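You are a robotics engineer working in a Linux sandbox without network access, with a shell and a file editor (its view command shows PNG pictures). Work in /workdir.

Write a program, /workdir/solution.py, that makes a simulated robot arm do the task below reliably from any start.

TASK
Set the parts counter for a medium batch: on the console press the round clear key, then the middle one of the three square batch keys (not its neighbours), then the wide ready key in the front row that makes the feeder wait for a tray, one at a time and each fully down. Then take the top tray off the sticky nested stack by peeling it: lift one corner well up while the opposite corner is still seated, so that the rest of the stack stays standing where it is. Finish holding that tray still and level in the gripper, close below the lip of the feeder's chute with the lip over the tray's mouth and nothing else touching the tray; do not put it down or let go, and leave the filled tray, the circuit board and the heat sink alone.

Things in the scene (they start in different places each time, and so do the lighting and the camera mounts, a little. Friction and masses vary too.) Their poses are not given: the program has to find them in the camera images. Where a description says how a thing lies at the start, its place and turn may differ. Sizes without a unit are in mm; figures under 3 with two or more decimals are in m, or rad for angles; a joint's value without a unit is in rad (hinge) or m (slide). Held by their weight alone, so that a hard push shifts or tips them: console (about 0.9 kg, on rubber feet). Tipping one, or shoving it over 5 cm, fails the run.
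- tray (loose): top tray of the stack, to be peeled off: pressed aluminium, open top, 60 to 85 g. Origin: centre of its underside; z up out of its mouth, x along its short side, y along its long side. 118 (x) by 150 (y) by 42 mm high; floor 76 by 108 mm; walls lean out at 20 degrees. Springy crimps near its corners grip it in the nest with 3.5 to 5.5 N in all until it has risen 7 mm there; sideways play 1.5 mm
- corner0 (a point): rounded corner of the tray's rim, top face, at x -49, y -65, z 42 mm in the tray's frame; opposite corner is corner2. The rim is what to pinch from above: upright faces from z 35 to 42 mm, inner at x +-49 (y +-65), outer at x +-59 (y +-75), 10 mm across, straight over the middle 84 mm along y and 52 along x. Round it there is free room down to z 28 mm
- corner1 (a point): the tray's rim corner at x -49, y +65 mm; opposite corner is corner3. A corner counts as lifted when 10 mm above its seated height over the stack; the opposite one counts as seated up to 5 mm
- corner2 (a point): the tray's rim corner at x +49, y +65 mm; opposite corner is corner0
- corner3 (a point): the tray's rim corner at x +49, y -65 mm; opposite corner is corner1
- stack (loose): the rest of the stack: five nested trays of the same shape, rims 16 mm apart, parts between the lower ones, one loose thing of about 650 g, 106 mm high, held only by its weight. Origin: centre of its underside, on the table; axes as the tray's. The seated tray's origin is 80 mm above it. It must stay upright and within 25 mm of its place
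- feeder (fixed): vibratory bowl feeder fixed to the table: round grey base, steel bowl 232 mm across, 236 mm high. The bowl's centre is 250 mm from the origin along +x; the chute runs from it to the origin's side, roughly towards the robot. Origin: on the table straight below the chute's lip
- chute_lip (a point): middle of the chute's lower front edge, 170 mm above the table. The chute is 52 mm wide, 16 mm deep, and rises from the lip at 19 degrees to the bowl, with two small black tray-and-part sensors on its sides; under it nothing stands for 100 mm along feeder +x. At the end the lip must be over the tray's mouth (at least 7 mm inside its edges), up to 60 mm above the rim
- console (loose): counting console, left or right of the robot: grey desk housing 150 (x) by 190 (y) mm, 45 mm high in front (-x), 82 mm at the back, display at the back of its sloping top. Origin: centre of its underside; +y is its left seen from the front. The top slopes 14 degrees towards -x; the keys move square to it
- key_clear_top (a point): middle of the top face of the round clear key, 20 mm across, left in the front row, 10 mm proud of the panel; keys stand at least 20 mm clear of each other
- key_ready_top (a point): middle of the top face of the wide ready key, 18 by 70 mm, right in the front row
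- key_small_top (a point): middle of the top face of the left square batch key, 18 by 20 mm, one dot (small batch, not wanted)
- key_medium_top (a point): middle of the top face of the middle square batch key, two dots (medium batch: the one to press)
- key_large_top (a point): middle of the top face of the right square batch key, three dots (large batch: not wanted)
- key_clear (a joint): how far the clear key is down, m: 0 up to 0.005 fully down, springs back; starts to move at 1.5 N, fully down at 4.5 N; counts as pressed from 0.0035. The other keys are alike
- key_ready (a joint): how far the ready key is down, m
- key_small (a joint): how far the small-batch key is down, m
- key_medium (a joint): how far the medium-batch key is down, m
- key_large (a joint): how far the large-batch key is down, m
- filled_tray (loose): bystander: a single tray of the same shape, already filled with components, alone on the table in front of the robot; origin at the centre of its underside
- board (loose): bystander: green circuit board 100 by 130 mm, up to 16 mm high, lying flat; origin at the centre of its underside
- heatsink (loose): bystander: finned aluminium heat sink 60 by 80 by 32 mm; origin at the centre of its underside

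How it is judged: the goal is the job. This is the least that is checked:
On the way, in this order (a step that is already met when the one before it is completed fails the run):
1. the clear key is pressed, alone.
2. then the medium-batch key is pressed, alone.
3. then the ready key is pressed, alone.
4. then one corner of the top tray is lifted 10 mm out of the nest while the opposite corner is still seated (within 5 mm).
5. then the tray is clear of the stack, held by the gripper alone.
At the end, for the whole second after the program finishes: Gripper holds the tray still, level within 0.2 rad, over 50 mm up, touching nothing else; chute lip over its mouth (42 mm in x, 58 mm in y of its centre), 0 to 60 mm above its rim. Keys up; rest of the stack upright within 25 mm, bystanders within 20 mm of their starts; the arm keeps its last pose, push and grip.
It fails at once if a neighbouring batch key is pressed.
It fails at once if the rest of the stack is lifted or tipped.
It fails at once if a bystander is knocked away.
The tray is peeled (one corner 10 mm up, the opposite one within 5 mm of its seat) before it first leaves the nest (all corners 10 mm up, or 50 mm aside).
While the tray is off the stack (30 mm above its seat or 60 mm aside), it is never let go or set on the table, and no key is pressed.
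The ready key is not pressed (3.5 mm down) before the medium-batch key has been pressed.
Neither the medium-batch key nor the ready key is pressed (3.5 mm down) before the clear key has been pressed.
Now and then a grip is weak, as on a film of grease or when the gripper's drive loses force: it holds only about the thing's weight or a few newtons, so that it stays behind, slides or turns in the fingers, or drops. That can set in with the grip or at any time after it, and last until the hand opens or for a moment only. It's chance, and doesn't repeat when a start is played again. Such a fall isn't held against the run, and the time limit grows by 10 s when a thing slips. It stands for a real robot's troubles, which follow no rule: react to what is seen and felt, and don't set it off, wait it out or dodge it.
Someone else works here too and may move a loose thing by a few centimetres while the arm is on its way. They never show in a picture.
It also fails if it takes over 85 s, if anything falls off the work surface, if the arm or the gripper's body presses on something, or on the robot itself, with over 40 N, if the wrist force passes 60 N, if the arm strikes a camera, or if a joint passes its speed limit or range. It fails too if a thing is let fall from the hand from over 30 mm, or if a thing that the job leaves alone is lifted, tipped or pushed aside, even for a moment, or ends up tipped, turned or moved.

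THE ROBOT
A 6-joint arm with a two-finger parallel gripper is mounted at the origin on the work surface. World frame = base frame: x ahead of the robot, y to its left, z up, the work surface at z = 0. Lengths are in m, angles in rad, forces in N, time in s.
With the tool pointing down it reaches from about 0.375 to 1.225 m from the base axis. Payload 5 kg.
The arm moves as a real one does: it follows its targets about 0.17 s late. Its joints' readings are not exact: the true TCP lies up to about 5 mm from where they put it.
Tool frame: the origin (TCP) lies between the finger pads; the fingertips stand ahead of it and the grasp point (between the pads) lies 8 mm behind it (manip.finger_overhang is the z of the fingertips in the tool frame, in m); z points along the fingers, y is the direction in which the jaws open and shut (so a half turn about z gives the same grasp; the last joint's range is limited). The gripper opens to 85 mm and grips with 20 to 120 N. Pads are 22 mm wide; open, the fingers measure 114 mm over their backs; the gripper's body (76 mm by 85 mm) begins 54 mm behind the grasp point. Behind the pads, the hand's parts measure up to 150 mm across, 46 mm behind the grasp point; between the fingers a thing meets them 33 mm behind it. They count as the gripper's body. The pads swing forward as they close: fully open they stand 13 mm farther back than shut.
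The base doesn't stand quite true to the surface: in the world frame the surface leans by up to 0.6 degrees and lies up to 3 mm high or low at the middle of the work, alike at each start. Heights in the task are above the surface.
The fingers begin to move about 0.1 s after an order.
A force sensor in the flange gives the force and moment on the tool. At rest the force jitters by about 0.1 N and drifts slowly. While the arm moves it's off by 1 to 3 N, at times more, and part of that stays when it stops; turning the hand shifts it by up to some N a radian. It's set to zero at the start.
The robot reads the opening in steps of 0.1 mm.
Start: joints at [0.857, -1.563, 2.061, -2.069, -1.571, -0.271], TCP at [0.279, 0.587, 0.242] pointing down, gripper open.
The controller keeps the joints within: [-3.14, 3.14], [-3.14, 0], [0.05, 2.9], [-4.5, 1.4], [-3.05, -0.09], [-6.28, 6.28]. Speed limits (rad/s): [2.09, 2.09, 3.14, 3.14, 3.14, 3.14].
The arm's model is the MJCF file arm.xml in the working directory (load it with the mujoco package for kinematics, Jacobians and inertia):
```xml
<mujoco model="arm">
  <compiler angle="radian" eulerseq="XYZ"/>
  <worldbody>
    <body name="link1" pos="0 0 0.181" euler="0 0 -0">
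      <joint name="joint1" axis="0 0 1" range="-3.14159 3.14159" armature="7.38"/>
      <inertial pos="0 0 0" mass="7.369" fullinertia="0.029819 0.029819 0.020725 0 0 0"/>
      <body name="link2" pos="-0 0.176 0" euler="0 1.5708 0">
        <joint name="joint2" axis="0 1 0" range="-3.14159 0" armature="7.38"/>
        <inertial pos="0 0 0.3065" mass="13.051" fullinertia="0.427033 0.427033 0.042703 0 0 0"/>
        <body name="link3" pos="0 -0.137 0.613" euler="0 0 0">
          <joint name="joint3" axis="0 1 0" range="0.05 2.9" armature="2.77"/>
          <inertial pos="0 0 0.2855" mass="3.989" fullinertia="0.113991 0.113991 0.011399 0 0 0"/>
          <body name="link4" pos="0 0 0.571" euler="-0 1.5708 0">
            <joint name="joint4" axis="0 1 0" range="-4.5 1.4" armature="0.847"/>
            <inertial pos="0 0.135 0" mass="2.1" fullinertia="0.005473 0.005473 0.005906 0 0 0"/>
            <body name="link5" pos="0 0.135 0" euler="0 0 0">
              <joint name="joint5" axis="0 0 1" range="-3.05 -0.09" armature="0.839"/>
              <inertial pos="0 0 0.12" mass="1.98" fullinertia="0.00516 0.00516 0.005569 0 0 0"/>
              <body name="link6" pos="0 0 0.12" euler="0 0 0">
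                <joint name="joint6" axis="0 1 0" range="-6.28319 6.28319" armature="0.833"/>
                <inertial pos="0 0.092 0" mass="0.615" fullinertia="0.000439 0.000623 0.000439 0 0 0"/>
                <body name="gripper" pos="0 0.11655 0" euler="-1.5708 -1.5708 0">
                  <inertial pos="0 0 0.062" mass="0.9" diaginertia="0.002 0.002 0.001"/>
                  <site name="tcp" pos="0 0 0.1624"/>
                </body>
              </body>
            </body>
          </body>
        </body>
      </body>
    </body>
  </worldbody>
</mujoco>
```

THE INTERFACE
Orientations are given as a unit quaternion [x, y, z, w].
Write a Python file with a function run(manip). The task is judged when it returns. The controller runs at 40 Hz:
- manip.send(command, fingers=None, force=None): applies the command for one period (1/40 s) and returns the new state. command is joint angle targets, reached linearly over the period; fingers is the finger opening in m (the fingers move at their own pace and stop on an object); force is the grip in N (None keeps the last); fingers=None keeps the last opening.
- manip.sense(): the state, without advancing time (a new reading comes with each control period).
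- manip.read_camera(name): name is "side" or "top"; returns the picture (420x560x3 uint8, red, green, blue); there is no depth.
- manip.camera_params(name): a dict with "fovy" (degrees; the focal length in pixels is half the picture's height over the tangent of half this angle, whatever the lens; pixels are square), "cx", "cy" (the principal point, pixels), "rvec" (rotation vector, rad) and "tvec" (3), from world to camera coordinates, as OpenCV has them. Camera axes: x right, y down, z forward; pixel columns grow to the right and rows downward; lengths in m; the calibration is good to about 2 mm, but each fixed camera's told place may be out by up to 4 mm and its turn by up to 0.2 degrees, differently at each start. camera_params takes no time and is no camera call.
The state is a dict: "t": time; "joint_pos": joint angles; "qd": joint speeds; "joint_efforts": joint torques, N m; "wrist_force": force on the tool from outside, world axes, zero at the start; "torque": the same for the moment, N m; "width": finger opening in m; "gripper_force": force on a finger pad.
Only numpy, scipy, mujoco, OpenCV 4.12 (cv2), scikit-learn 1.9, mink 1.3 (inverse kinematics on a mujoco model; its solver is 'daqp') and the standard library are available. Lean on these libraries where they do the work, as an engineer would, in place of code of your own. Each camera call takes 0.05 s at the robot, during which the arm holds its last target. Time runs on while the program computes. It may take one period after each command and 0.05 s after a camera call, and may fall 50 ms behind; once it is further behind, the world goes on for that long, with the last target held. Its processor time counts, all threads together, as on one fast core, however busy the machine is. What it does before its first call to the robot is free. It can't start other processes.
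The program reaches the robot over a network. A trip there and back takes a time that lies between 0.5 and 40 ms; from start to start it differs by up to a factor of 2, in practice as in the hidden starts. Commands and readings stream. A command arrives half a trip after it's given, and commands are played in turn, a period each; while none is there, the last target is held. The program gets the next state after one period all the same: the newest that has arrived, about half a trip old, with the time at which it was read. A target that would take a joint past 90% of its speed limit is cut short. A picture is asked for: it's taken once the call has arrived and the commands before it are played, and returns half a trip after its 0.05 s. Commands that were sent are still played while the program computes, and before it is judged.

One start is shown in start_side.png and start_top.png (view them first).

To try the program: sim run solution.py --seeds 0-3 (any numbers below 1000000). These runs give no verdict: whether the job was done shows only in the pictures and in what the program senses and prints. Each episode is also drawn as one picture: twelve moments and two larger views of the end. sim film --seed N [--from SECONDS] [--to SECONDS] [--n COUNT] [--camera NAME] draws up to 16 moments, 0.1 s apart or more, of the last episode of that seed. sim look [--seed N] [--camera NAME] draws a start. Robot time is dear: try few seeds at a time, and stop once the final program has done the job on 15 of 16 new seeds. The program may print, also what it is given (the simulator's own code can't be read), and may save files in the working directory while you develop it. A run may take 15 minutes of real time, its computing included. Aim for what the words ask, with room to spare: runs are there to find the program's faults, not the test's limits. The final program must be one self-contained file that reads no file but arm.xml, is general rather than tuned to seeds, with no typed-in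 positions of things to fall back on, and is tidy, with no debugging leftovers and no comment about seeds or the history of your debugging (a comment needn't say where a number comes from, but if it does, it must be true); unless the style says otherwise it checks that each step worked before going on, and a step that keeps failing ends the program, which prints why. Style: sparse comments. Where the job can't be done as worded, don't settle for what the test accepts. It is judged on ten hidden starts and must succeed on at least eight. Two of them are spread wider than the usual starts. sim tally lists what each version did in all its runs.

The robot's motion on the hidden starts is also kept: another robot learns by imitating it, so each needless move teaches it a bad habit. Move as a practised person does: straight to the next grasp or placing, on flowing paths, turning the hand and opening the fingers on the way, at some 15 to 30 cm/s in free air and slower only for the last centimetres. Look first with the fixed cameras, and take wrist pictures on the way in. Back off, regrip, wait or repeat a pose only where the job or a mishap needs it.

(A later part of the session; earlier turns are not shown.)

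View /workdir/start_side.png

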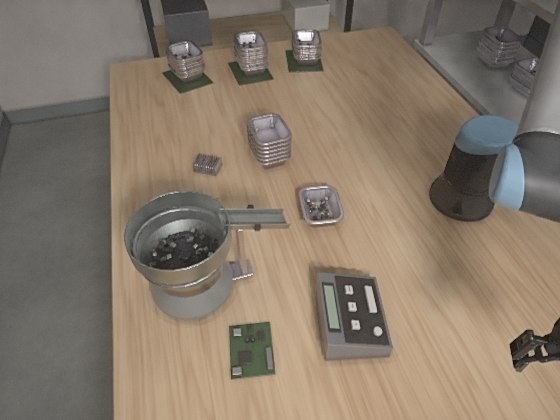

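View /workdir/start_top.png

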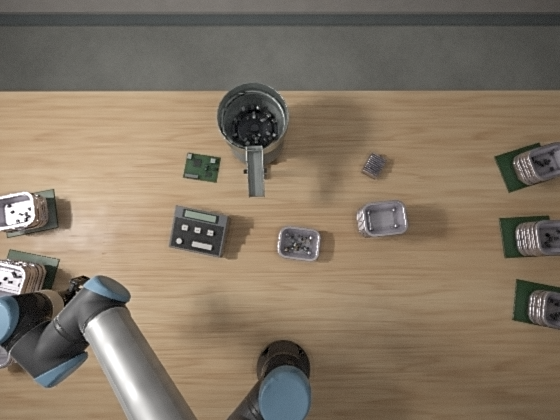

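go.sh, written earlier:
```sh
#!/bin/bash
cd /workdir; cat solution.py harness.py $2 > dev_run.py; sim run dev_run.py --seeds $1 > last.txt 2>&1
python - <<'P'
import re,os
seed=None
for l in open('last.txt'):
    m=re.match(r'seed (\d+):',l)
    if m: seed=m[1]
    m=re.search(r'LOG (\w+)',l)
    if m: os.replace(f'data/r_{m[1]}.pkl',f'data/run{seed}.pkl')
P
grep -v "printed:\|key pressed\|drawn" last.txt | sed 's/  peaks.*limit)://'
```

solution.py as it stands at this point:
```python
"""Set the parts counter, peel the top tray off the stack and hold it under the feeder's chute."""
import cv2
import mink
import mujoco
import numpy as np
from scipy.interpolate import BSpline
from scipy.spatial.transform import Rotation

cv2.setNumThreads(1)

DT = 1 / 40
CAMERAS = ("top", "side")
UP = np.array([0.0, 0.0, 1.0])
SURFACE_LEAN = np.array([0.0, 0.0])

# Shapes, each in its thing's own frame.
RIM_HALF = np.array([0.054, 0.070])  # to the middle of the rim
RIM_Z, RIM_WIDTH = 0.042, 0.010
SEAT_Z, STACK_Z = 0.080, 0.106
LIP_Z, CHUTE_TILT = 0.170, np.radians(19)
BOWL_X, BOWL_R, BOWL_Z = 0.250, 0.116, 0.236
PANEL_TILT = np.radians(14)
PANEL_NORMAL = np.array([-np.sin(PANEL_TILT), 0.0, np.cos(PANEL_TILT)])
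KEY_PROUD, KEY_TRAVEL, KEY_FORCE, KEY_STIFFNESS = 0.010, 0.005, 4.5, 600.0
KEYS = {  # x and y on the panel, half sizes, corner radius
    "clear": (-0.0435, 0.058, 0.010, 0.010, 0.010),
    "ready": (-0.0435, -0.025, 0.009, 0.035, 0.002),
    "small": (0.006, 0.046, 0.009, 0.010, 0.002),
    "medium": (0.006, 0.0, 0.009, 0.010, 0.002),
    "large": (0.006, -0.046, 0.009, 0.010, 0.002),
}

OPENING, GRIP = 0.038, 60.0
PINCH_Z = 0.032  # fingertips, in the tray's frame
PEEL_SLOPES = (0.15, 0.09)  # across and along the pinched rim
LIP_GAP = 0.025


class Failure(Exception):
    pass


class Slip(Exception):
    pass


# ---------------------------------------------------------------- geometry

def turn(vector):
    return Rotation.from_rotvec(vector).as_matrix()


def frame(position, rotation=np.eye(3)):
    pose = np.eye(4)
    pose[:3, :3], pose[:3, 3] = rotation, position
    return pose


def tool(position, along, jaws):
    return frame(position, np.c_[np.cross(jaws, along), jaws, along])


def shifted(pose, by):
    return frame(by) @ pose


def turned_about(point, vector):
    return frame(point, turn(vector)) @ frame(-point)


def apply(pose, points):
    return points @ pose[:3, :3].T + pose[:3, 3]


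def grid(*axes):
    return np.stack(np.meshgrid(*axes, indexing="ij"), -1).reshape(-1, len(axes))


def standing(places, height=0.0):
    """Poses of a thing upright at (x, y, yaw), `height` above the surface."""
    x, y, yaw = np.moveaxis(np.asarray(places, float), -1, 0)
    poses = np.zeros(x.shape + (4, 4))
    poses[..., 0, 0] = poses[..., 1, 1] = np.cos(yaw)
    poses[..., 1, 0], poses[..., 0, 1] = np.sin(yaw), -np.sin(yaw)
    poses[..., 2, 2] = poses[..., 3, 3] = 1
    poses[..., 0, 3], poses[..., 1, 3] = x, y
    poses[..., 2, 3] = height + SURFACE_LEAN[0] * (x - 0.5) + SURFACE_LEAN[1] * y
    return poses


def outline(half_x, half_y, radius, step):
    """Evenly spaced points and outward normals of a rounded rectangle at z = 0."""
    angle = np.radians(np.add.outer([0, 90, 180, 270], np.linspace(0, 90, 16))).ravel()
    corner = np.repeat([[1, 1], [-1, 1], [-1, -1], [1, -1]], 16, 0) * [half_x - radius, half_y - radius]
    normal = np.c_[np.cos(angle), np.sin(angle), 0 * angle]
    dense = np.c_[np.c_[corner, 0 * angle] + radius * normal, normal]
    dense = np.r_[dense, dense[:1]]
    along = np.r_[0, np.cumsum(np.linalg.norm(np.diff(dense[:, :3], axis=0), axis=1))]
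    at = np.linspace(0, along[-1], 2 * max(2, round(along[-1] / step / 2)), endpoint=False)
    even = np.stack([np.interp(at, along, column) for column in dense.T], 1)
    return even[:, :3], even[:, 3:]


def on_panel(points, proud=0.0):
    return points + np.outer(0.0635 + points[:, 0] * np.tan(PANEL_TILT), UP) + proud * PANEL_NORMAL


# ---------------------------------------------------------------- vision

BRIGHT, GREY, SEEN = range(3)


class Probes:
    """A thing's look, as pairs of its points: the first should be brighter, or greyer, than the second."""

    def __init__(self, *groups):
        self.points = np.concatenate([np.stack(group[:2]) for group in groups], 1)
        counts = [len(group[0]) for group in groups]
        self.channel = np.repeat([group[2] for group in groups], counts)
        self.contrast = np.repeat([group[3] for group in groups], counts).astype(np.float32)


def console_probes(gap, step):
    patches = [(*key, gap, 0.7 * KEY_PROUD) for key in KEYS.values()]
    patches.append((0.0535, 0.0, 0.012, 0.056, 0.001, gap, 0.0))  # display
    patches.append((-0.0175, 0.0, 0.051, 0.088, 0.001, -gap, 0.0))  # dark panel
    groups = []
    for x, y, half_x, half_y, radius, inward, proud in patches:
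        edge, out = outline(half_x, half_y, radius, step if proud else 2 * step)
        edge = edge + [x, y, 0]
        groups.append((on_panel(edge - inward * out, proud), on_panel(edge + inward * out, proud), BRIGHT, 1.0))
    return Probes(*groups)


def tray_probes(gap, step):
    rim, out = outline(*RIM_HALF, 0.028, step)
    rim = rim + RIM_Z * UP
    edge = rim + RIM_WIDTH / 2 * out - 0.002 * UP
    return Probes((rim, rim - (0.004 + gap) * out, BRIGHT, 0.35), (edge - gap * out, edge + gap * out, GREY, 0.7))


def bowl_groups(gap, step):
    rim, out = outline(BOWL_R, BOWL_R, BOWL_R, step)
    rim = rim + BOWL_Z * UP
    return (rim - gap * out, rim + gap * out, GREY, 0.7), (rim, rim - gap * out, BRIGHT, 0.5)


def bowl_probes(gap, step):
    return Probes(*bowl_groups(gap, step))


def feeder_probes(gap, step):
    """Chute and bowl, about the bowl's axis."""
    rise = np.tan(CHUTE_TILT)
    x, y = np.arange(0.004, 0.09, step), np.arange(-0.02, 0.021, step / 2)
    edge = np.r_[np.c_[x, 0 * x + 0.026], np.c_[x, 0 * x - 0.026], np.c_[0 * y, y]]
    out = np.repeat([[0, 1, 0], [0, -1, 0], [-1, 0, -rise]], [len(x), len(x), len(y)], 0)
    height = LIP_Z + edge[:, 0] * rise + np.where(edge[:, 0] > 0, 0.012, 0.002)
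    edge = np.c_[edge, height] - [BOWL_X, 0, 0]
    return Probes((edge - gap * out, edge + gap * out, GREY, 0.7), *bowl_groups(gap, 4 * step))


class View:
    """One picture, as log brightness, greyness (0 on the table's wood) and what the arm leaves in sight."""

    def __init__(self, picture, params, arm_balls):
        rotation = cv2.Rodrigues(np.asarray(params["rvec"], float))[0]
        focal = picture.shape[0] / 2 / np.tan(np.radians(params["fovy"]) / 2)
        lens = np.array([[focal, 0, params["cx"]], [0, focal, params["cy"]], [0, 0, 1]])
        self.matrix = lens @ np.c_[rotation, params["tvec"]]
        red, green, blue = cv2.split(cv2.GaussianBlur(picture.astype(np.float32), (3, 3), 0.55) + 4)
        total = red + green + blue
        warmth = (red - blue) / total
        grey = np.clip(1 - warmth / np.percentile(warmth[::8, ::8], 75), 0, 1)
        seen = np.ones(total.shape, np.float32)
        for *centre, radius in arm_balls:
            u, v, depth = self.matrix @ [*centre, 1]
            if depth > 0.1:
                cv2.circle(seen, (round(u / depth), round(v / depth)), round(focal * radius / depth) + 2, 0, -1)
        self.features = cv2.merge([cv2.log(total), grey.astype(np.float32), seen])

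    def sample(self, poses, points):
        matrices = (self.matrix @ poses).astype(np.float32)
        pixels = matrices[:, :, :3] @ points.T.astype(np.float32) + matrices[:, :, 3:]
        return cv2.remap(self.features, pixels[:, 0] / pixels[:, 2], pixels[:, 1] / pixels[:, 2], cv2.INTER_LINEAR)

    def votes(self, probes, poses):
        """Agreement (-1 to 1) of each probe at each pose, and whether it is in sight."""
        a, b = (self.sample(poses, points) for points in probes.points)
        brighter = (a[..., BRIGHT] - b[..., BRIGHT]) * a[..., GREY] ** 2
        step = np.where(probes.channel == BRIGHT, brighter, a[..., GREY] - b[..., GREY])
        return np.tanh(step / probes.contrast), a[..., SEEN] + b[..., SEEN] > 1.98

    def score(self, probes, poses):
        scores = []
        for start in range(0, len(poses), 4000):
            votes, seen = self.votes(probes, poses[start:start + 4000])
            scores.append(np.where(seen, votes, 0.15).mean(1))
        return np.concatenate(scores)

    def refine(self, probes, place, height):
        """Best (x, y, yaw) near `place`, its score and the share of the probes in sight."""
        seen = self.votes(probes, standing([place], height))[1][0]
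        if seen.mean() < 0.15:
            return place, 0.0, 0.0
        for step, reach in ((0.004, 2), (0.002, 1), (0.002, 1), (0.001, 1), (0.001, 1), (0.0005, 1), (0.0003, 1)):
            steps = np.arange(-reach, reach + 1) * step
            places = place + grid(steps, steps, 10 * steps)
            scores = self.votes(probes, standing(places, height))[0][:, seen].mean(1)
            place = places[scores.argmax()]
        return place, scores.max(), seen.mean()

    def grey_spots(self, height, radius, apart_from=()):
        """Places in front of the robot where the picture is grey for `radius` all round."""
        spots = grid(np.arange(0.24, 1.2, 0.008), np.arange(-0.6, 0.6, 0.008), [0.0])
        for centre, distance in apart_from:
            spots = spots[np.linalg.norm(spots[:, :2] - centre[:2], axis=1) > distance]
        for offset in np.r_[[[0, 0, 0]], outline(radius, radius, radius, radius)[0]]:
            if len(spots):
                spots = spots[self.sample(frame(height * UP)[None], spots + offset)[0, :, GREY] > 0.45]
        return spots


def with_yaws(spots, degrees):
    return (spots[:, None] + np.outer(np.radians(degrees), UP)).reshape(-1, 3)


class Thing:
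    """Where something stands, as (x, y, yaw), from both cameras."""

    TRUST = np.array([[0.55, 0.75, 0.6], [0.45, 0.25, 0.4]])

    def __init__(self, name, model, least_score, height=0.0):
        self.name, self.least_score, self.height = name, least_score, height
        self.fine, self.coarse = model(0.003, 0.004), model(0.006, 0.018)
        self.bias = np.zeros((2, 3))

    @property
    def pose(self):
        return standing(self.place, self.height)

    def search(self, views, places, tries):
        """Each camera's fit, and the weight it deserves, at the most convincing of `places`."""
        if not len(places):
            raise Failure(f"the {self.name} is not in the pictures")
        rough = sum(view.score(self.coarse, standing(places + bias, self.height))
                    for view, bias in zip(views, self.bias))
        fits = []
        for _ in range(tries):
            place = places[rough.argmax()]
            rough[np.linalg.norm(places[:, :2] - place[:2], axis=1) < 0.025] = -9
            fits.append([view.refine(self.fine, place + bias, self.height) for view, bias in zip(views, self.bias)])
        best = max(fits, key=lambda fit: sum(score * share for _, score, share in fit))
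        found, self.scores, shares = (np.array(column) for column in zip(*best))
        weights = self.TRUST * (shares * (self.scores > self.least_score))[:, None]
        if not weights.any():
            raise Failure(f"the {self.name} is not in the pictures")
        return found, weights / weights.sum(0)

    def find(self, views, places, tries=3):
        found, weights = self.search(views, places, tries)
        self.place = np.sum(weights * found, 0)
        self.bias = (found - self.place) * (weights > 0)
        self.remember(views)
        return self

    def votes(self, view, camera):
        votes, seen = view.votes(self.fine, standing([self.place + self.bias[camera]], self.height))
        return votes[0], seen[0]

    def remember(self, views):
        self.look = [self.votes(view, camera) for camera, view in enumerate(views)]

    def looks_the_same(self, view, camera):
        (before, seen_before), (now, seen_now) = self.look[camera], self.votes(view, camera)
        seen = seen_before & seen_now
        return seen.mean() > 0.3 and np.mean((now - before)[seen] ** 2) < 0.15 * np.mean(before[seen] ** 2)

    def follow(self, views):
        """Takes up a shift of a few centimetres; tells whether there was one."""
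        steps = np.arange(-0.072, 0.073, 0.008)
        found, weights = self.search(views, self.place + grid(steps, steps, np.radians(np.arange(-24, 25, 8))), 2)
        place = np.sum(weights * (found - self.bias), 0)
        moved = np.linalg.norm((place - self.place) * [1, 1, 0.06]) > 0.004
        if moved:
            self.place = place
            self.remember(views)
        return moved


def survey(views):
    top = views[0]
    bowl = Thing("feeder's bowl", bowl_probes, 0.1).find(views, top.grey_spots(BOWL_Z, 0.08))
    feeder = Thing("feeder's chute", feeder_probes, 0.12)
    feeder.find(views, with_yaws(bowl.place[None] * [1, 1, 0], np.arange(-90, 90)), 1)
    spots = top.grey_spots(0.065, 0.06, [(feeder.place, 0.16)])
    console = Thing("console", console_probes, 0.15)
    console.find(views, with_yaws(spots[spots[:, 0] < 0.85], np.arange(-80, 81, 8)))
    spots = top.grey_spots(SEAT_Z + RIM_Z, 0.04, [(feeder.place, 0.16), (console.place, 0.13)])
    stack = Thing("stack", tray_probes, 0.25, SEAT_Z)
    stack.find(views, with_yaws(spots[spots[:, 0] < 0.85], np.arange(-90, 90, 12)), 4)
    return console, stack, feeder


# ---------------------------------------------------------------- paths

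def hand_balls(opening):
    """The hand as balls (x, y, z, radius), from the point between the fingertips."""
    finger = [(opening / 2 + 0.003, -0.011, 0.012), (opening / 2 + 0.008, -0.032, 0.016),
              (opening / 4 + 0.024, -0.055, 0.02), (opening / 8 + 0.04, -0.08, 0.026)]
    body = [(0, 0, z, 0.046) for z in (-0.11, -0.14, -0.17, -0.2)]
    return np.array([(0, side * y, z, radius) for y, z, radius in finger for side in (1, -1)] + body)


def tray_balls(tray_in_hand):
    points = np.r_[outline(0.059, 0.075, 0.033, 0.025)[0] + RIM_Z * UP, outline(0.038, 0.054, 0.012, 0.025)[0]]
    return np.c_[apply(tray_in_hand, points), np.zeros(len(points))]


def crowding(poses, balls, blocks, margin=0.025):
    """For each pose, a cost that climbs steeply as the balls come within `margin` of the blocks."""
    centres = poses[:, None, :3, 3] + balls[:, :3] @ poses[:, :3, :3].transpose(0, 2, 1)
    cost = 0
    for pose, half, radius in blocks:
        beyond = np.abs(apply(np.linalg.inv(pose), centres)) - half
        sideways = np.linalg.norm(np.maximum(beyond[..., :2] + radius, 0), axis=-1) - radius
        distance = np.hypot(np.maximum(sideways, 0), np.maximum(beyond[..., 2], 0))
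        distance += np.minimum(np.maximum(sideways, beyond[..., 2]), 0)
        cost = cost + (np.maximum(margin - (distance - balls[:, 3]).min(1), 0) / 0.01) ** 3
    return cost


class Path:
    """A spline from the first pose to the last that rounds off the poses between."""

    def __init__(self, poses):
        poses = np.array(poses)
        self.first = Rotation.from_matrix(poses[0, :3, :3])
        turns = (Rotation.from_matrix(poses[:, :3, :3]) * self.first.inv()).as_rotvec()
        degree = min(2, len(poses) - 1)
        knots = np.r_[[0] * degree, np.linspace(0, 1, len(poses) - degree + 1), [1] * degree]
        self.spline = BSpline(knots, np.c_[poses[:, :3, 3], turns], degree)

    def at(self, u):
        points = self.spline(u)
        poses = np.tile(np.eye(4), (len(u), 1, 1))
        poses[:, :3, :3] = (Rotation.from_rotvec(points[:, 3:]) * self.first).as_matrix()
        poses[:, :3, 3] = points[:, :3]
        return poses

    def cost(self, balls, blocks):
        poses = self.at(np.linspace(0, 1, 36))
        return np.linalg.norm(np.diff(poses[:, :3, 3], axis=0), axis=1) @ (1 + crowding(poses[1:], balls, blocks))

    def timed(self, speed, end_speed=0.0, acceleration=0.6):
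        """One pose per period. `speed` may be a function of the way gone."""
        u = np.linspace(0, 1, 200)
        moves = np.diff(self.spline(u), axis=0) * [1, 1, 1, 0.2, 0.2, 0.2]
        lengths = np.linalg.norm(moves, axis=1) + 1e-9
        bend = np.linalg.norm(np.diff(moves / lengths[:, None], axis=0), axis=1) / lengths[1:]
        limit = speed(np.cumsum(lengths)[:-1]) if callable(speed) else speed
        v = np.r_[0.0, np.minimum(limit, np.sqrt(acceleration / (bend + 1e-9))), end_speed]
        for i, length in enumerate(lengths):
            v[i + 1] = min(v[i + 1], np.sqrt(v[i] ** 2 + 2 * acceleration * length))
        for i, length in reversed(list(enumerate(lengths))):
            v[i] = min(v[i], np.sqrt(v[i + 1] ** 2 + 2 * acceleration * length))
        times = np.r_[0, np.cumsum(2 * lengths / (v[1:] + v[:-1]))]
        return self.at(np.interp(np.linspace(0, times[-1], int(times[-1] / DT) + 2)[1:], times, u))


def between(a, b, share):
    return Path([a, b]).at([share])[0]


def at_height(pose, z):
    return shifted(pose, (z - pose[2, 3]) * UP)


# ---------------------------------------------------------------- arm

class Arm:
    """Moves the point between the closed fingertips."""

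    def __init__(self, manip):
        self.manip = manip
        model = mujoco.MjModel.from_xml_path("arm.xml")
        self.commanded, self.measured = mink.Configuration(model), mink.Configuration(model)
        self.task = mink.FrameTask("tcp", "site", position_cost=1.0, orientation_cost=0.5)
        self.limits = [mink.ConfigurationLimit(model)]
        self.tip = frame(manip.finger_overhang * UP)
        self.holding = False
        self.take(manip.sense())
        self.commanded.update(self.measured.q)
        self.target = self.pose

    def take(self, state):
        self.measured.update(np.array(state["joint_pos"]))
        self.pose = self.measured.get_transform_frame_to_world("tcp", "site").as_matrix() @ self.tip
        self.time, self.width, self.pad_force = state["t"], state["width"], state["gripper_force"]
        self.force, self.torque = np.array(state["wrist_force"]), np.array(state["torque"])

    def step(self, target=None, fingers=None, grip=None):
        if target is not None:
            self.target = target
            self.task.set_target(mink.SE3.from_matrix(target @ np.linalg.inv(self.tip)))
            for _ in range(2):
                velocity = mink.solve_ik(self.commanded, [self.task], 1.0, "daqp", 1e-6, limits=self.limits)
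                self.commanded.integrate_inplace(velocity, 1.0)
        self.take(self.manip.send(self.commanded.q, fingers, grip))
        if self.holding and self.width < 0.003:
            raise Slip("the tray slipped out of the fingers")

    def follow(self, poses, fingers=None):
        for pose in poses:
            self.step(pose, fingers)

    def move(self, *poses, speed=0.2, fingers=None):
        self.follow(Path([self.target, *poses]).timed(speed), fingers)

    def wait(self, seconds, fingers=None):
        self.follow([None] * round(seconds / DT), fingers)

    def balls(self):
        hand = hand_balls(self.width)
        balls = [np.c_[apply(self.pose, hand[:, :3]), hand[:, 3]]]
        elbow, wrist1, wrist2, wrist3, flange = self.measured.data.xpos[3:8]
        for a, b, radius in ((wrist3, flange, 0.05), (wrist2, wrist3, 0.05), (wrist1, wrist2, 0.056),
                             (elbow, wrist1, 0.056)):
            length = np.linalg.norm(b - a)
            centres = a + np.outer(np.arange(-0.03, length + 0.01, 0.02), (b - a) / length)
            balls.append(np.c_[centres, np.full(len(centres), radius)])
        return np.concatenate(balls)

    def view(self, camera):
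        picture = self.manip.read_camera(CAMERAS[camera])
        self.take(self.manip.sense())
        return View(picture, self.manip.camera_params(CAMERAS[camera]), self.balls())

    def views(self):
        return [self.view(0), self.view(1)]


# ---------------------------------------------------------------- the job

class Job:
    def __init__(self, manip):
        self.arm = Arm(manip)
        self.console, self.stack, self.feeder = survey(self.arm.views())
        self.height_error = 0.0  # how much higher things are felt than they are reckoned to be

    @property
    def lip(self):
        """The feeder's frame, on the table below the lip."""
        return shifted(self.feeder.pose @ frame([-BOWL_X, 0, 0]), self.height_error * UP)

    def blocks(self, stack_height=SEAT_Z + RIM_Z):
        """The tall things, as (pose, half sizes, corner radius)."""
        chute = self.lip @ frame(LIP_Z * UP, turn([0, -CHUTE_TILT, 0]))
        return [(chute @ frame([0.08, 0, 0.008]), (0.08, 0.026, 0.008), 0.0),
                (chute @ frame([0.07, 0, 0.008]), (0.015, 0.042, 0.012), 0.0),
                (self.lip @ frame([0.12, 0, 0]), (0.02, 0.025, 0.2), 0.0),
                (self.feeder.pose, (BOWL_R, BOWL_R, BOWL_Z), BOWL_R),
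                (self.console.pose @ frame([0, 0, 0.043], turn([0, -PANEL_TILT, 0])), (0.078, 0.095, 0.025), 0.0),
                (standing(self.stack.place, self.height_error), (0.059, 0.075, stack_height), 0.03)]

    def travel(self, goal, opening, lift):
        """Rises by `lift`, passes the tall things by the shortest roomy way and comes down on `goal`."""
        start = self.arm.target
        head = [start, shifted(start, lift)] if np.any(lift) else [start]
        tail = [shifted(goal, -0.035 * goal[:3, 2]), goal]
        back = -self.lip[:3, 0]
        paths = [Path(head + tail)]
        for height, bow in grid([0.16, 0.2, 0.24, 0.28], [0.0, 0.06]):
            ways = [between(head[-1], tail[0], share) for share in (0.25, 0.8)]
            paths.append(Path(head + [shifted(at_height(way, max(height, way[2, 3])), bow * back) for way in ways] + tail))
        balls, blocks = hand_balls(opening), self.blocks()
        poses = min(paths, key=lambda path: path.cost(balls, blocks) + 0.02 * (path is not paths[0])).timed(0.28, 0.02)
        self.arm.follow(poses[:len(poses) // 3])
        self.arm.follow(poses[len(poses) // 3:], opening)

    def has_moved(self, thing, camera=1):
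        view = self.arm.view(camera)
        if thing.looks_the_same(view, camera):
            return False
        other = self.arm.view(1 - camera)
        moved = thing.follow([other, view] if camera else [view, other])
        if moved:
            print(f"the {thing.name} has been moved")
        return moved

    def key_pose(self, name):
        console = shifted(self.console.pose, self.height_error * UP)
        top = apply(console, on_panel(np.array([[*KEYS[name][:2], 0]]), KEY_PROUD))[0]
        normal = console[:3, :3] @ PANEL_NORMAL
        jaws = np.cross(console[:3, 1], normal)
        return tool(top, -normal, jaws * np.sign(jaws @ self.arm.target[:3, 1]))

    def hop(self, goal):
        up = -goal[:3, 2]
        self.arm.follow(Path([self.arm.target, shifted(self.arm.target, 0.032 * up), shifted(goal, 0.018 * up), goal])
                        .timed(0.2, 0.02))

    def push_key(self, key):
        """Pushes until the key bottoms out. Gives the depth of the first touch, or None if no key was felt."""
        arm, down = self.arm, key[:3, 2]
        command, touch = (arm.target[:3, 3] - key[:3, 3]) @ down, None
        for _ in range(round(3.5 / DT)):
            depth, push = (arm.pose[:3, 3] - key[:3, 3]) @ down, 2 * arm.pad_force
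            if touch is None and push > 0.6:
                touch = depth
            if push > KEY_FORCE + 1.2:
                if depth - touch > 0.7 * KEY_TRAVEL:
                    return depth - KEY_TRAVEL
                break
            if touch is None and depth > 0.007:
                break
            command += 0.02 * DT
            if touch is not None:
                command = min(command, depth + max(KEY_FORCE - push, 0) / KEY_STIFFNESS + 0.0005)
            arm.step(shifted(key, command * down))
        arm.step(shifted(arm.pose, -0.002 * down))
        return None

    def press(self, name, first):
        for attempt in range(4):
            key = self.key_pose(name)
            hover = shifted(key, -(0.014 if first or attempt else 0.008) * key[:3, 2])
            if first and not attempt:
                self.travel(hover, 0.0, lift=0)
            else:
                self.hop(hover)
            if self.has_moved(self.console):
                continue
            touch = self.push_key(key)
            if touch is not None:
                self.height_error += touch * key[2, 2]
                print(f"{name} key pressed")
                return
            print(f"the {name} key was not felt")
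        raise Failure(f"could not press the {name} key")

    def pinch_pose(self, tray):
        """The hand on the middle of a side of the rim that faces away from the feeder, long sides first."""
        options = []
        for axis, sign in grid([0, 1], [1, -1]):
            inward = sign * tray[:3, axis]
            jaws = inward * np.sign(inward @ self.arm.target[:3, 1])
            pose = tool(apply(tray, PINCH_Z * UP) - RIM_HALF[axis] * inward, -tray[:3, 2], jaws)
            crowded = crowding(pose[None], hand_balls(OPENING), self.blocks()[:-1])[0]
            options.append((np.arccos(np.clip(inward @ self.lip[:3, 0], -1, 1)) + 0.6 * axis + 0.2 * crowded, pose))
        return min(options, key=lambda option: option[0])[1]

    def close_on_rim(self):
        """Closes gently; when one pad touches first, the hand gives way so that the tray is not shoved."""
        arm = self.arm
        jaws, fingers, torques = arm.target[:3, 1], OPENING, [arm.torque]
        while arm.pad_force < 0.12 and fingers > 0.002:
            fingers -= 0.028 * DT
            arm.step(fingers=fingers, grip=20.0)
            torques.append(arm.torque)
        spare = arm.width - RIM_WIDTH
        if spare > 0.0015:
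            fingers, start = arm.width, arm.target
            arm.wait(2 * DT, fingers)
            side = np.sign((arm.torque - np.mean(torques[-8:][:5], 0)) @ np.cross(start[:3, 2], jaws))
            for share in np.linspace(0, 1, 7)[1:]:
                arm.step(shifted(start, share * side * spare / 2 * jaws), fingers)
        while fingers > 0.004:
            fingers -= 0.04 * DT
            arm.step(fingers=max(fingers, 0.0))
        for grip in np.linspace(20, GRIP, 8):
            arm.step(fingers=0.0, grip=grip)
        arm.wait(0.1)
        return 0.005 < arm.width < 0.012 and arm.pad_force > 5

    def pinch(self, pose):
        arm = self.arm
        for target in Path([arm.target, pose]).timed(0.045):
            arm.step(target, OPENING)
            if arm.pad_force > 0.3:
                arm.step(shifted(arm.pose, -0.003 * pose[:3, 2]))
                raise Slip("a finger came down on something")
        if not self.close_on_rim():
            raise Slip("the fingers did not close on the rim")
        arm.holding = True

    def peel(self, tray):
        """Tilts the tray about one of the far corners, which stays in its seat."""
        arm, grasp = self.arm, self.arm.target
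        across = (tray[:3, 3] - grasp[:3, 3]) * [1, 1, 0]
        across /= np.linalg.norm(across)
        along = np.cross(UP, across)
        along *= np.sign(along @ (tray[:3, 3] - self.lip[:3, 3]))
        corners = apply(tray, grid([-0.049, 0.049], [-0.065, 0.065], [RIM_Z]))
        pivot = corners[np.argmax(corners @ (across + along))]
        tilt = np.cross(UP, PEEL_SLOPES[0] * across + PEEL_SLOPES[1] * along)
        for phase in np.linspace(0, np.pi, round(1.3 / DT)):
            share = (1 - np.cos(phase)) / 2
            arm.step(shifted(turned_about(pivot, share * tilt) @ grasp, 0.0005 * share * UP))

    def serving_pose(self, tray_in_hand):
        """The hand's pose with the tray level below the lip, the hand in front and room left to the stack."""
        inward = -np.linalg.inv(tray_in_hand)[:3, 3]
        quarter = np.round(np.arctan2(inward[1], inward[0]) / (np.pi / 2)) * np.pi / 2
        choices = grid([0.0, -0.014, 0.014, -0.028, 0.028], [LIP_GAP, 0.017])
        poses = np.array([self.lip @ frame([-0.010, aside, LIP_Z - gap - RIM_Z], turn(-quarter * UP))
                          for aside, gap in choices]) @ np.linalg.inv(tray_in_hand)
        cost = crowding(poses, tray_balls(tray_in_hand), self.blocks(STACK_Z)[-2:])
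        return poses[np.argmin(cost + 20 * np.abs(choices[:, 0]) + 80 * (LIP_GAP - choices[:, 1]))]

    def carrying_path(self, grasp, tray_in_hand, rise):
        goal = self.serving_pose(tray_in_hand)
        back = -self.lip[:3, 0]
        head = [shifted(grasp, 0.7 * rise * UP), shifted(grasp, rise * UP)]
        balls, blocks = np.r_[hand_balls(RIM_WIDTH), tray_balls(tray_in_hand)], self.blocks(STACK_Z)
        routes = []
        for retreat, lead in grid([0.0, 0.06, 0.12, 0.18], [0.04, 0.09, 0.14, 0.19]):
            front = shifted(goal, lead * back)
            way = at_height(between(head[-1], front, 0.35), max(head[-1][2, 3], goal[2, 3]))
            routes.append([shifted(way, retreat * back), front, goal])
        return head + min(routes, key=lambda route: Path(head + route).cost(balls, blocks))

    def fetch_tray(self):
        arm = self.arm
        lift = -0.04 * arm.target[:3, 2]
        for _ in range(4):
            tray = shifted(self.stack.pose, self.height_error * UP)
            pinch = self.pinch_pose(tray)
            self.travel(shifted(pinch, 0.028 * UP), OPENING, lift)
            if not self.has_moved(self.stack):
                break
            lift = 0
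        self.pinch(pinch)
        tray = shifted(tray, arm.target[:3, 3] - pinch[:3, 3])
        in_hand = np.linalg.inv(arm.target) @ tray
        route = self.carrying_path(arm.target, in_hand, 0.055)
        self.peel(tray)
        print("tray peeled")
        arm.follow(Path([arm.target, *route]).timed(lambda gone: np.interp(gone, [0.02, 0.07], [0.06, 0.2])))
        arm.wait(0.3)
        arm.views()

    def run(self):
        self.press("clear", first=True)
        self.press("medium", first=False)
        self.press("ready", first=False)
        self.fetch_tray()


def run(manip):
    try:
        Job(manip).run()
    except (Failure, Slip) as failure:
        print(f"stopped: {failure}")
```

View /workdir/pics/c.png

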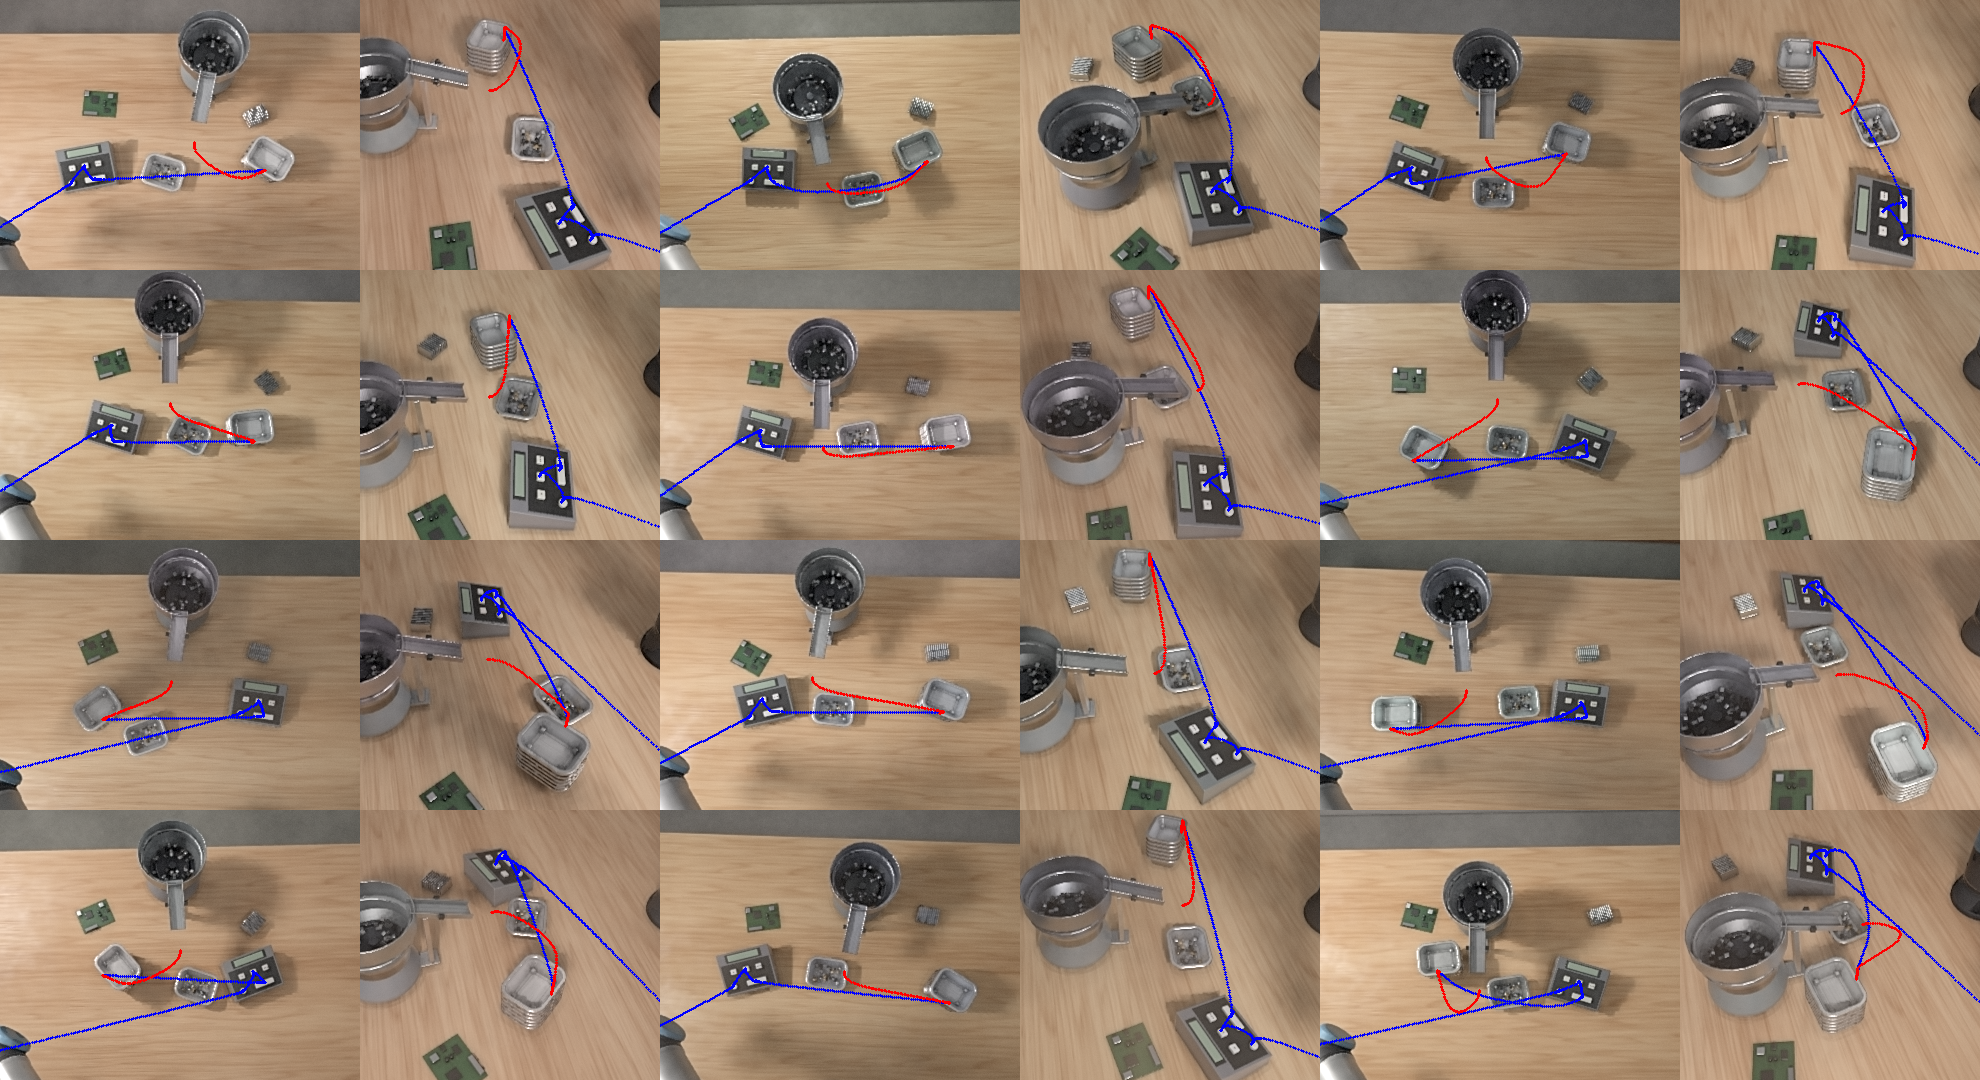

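```bash
cd /workdir; sed -i 's/frame(\[-0.010, aside/frame([-0.018, aside/; s/def cost(self, balls, blocks):/def cost(self, balls, blocks, margin=0.025):/; s/crowding(poses\[1:\], balls, blocks))/crowding(poses[1:], balls, blocks, margin))/; s/path.cost(balls, blocks) + 0.02/path.cost(balls, blocks, 0.038) + 0.02/' solution.py; time ./go.sh 1-4,6,11
```

```text
seed 1: ran (18.26 s, 0.42 s of it while the program computed)
 {'wrist_N': 16.13, 'joint_speed': 0.38}
    12.1   centring -4.0 mm, width 8.8, pad 57, dz 0.7
    13.4 tray peeled
    LOG dcfb console [ 0.502  0.268 -0.072] stack [ 0.556 -0.264  0.39 ] feeder [0.751 0.105 0.17 ]
seed 2: ran (18.49 s, 0.27 s of it while the program computed)
 {'wrist_N': 15.15, 'joint_speed': 0.31}; upsets: ['console was moved 19 mm at 1.6 s']
    2.1 the console has been moved
    12.7   centring -4.0 mm, width 7.9, pad 58, dz 2.3
    14.0 tray peeled
    LOG 97db console [ 0.51   0.3   -0.351] stack [ 0.597 -0.242 -0.289] feeder [0.845 0.041 0.   ]
seed 3: ran (18.7 s, 0.34 s of it while the program computed)
 {'wrist_N': 16.46, 'joint_speed': 0.34}; upsets: ['console was moved 25 mm at 1.3 s']
    2.2 the console has been moved
    12.9   centring -0.8 mm, width 8.5, pad 57, dz 1.2
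    14.2 tray peeled
    LOG a98f console [ 0.502  0.289 -0.274] stack [ 0.521 -0.222  0.13 ] feeder [0.907 0.066 0.036]
seed 4: ran (18.77 s, 0.15 s of it while the program computed)
 {'wrist_N': 15.89, 'joint_speed': 0.39}
    12.4   centring 3.3 mm, width 10.5, pad 20, dz 0.7
    13.7 tray peeled
    LOG a42d console [ 0.522  0.298 -0.264] stack [ 0.523 -0.356  0.174] feeder [0.776 0.073 0.013]
seed 6: ran (15.52 s, 0.14 s of it while the program computed)
 {'wrist_N': 16.09, 'joint_speed': 0.36}
    13.5   centring 0.0 mm, width 9.5, pad 10, dz 3.4
    14.2 stopped: the tray slipped out of the fingers
    LOG 0b8b console [ 0.529 -0.287 -0.132] stack [0.499 0.279 0.656] feeder [ 0.902 -0.01  -0.1  ]
seed 11: ran (18.95 s, 0.14 s of it while the program computed)
 {'wrist_N': 17.34, 'joint_speed': 0.38}
    13.5   centring 2.2 mm, width 7.5, pad 60, dz 3.5
    14.8 tray peeled
    LOG d4e2 console [ 0.478 -0.267 -0.295] stack [0.568 0.234 0.119] feeder [0.762 0.089 0.005]
6 run

real	1m38.107s
user	0m0.076s
sys	0m0.022s
```

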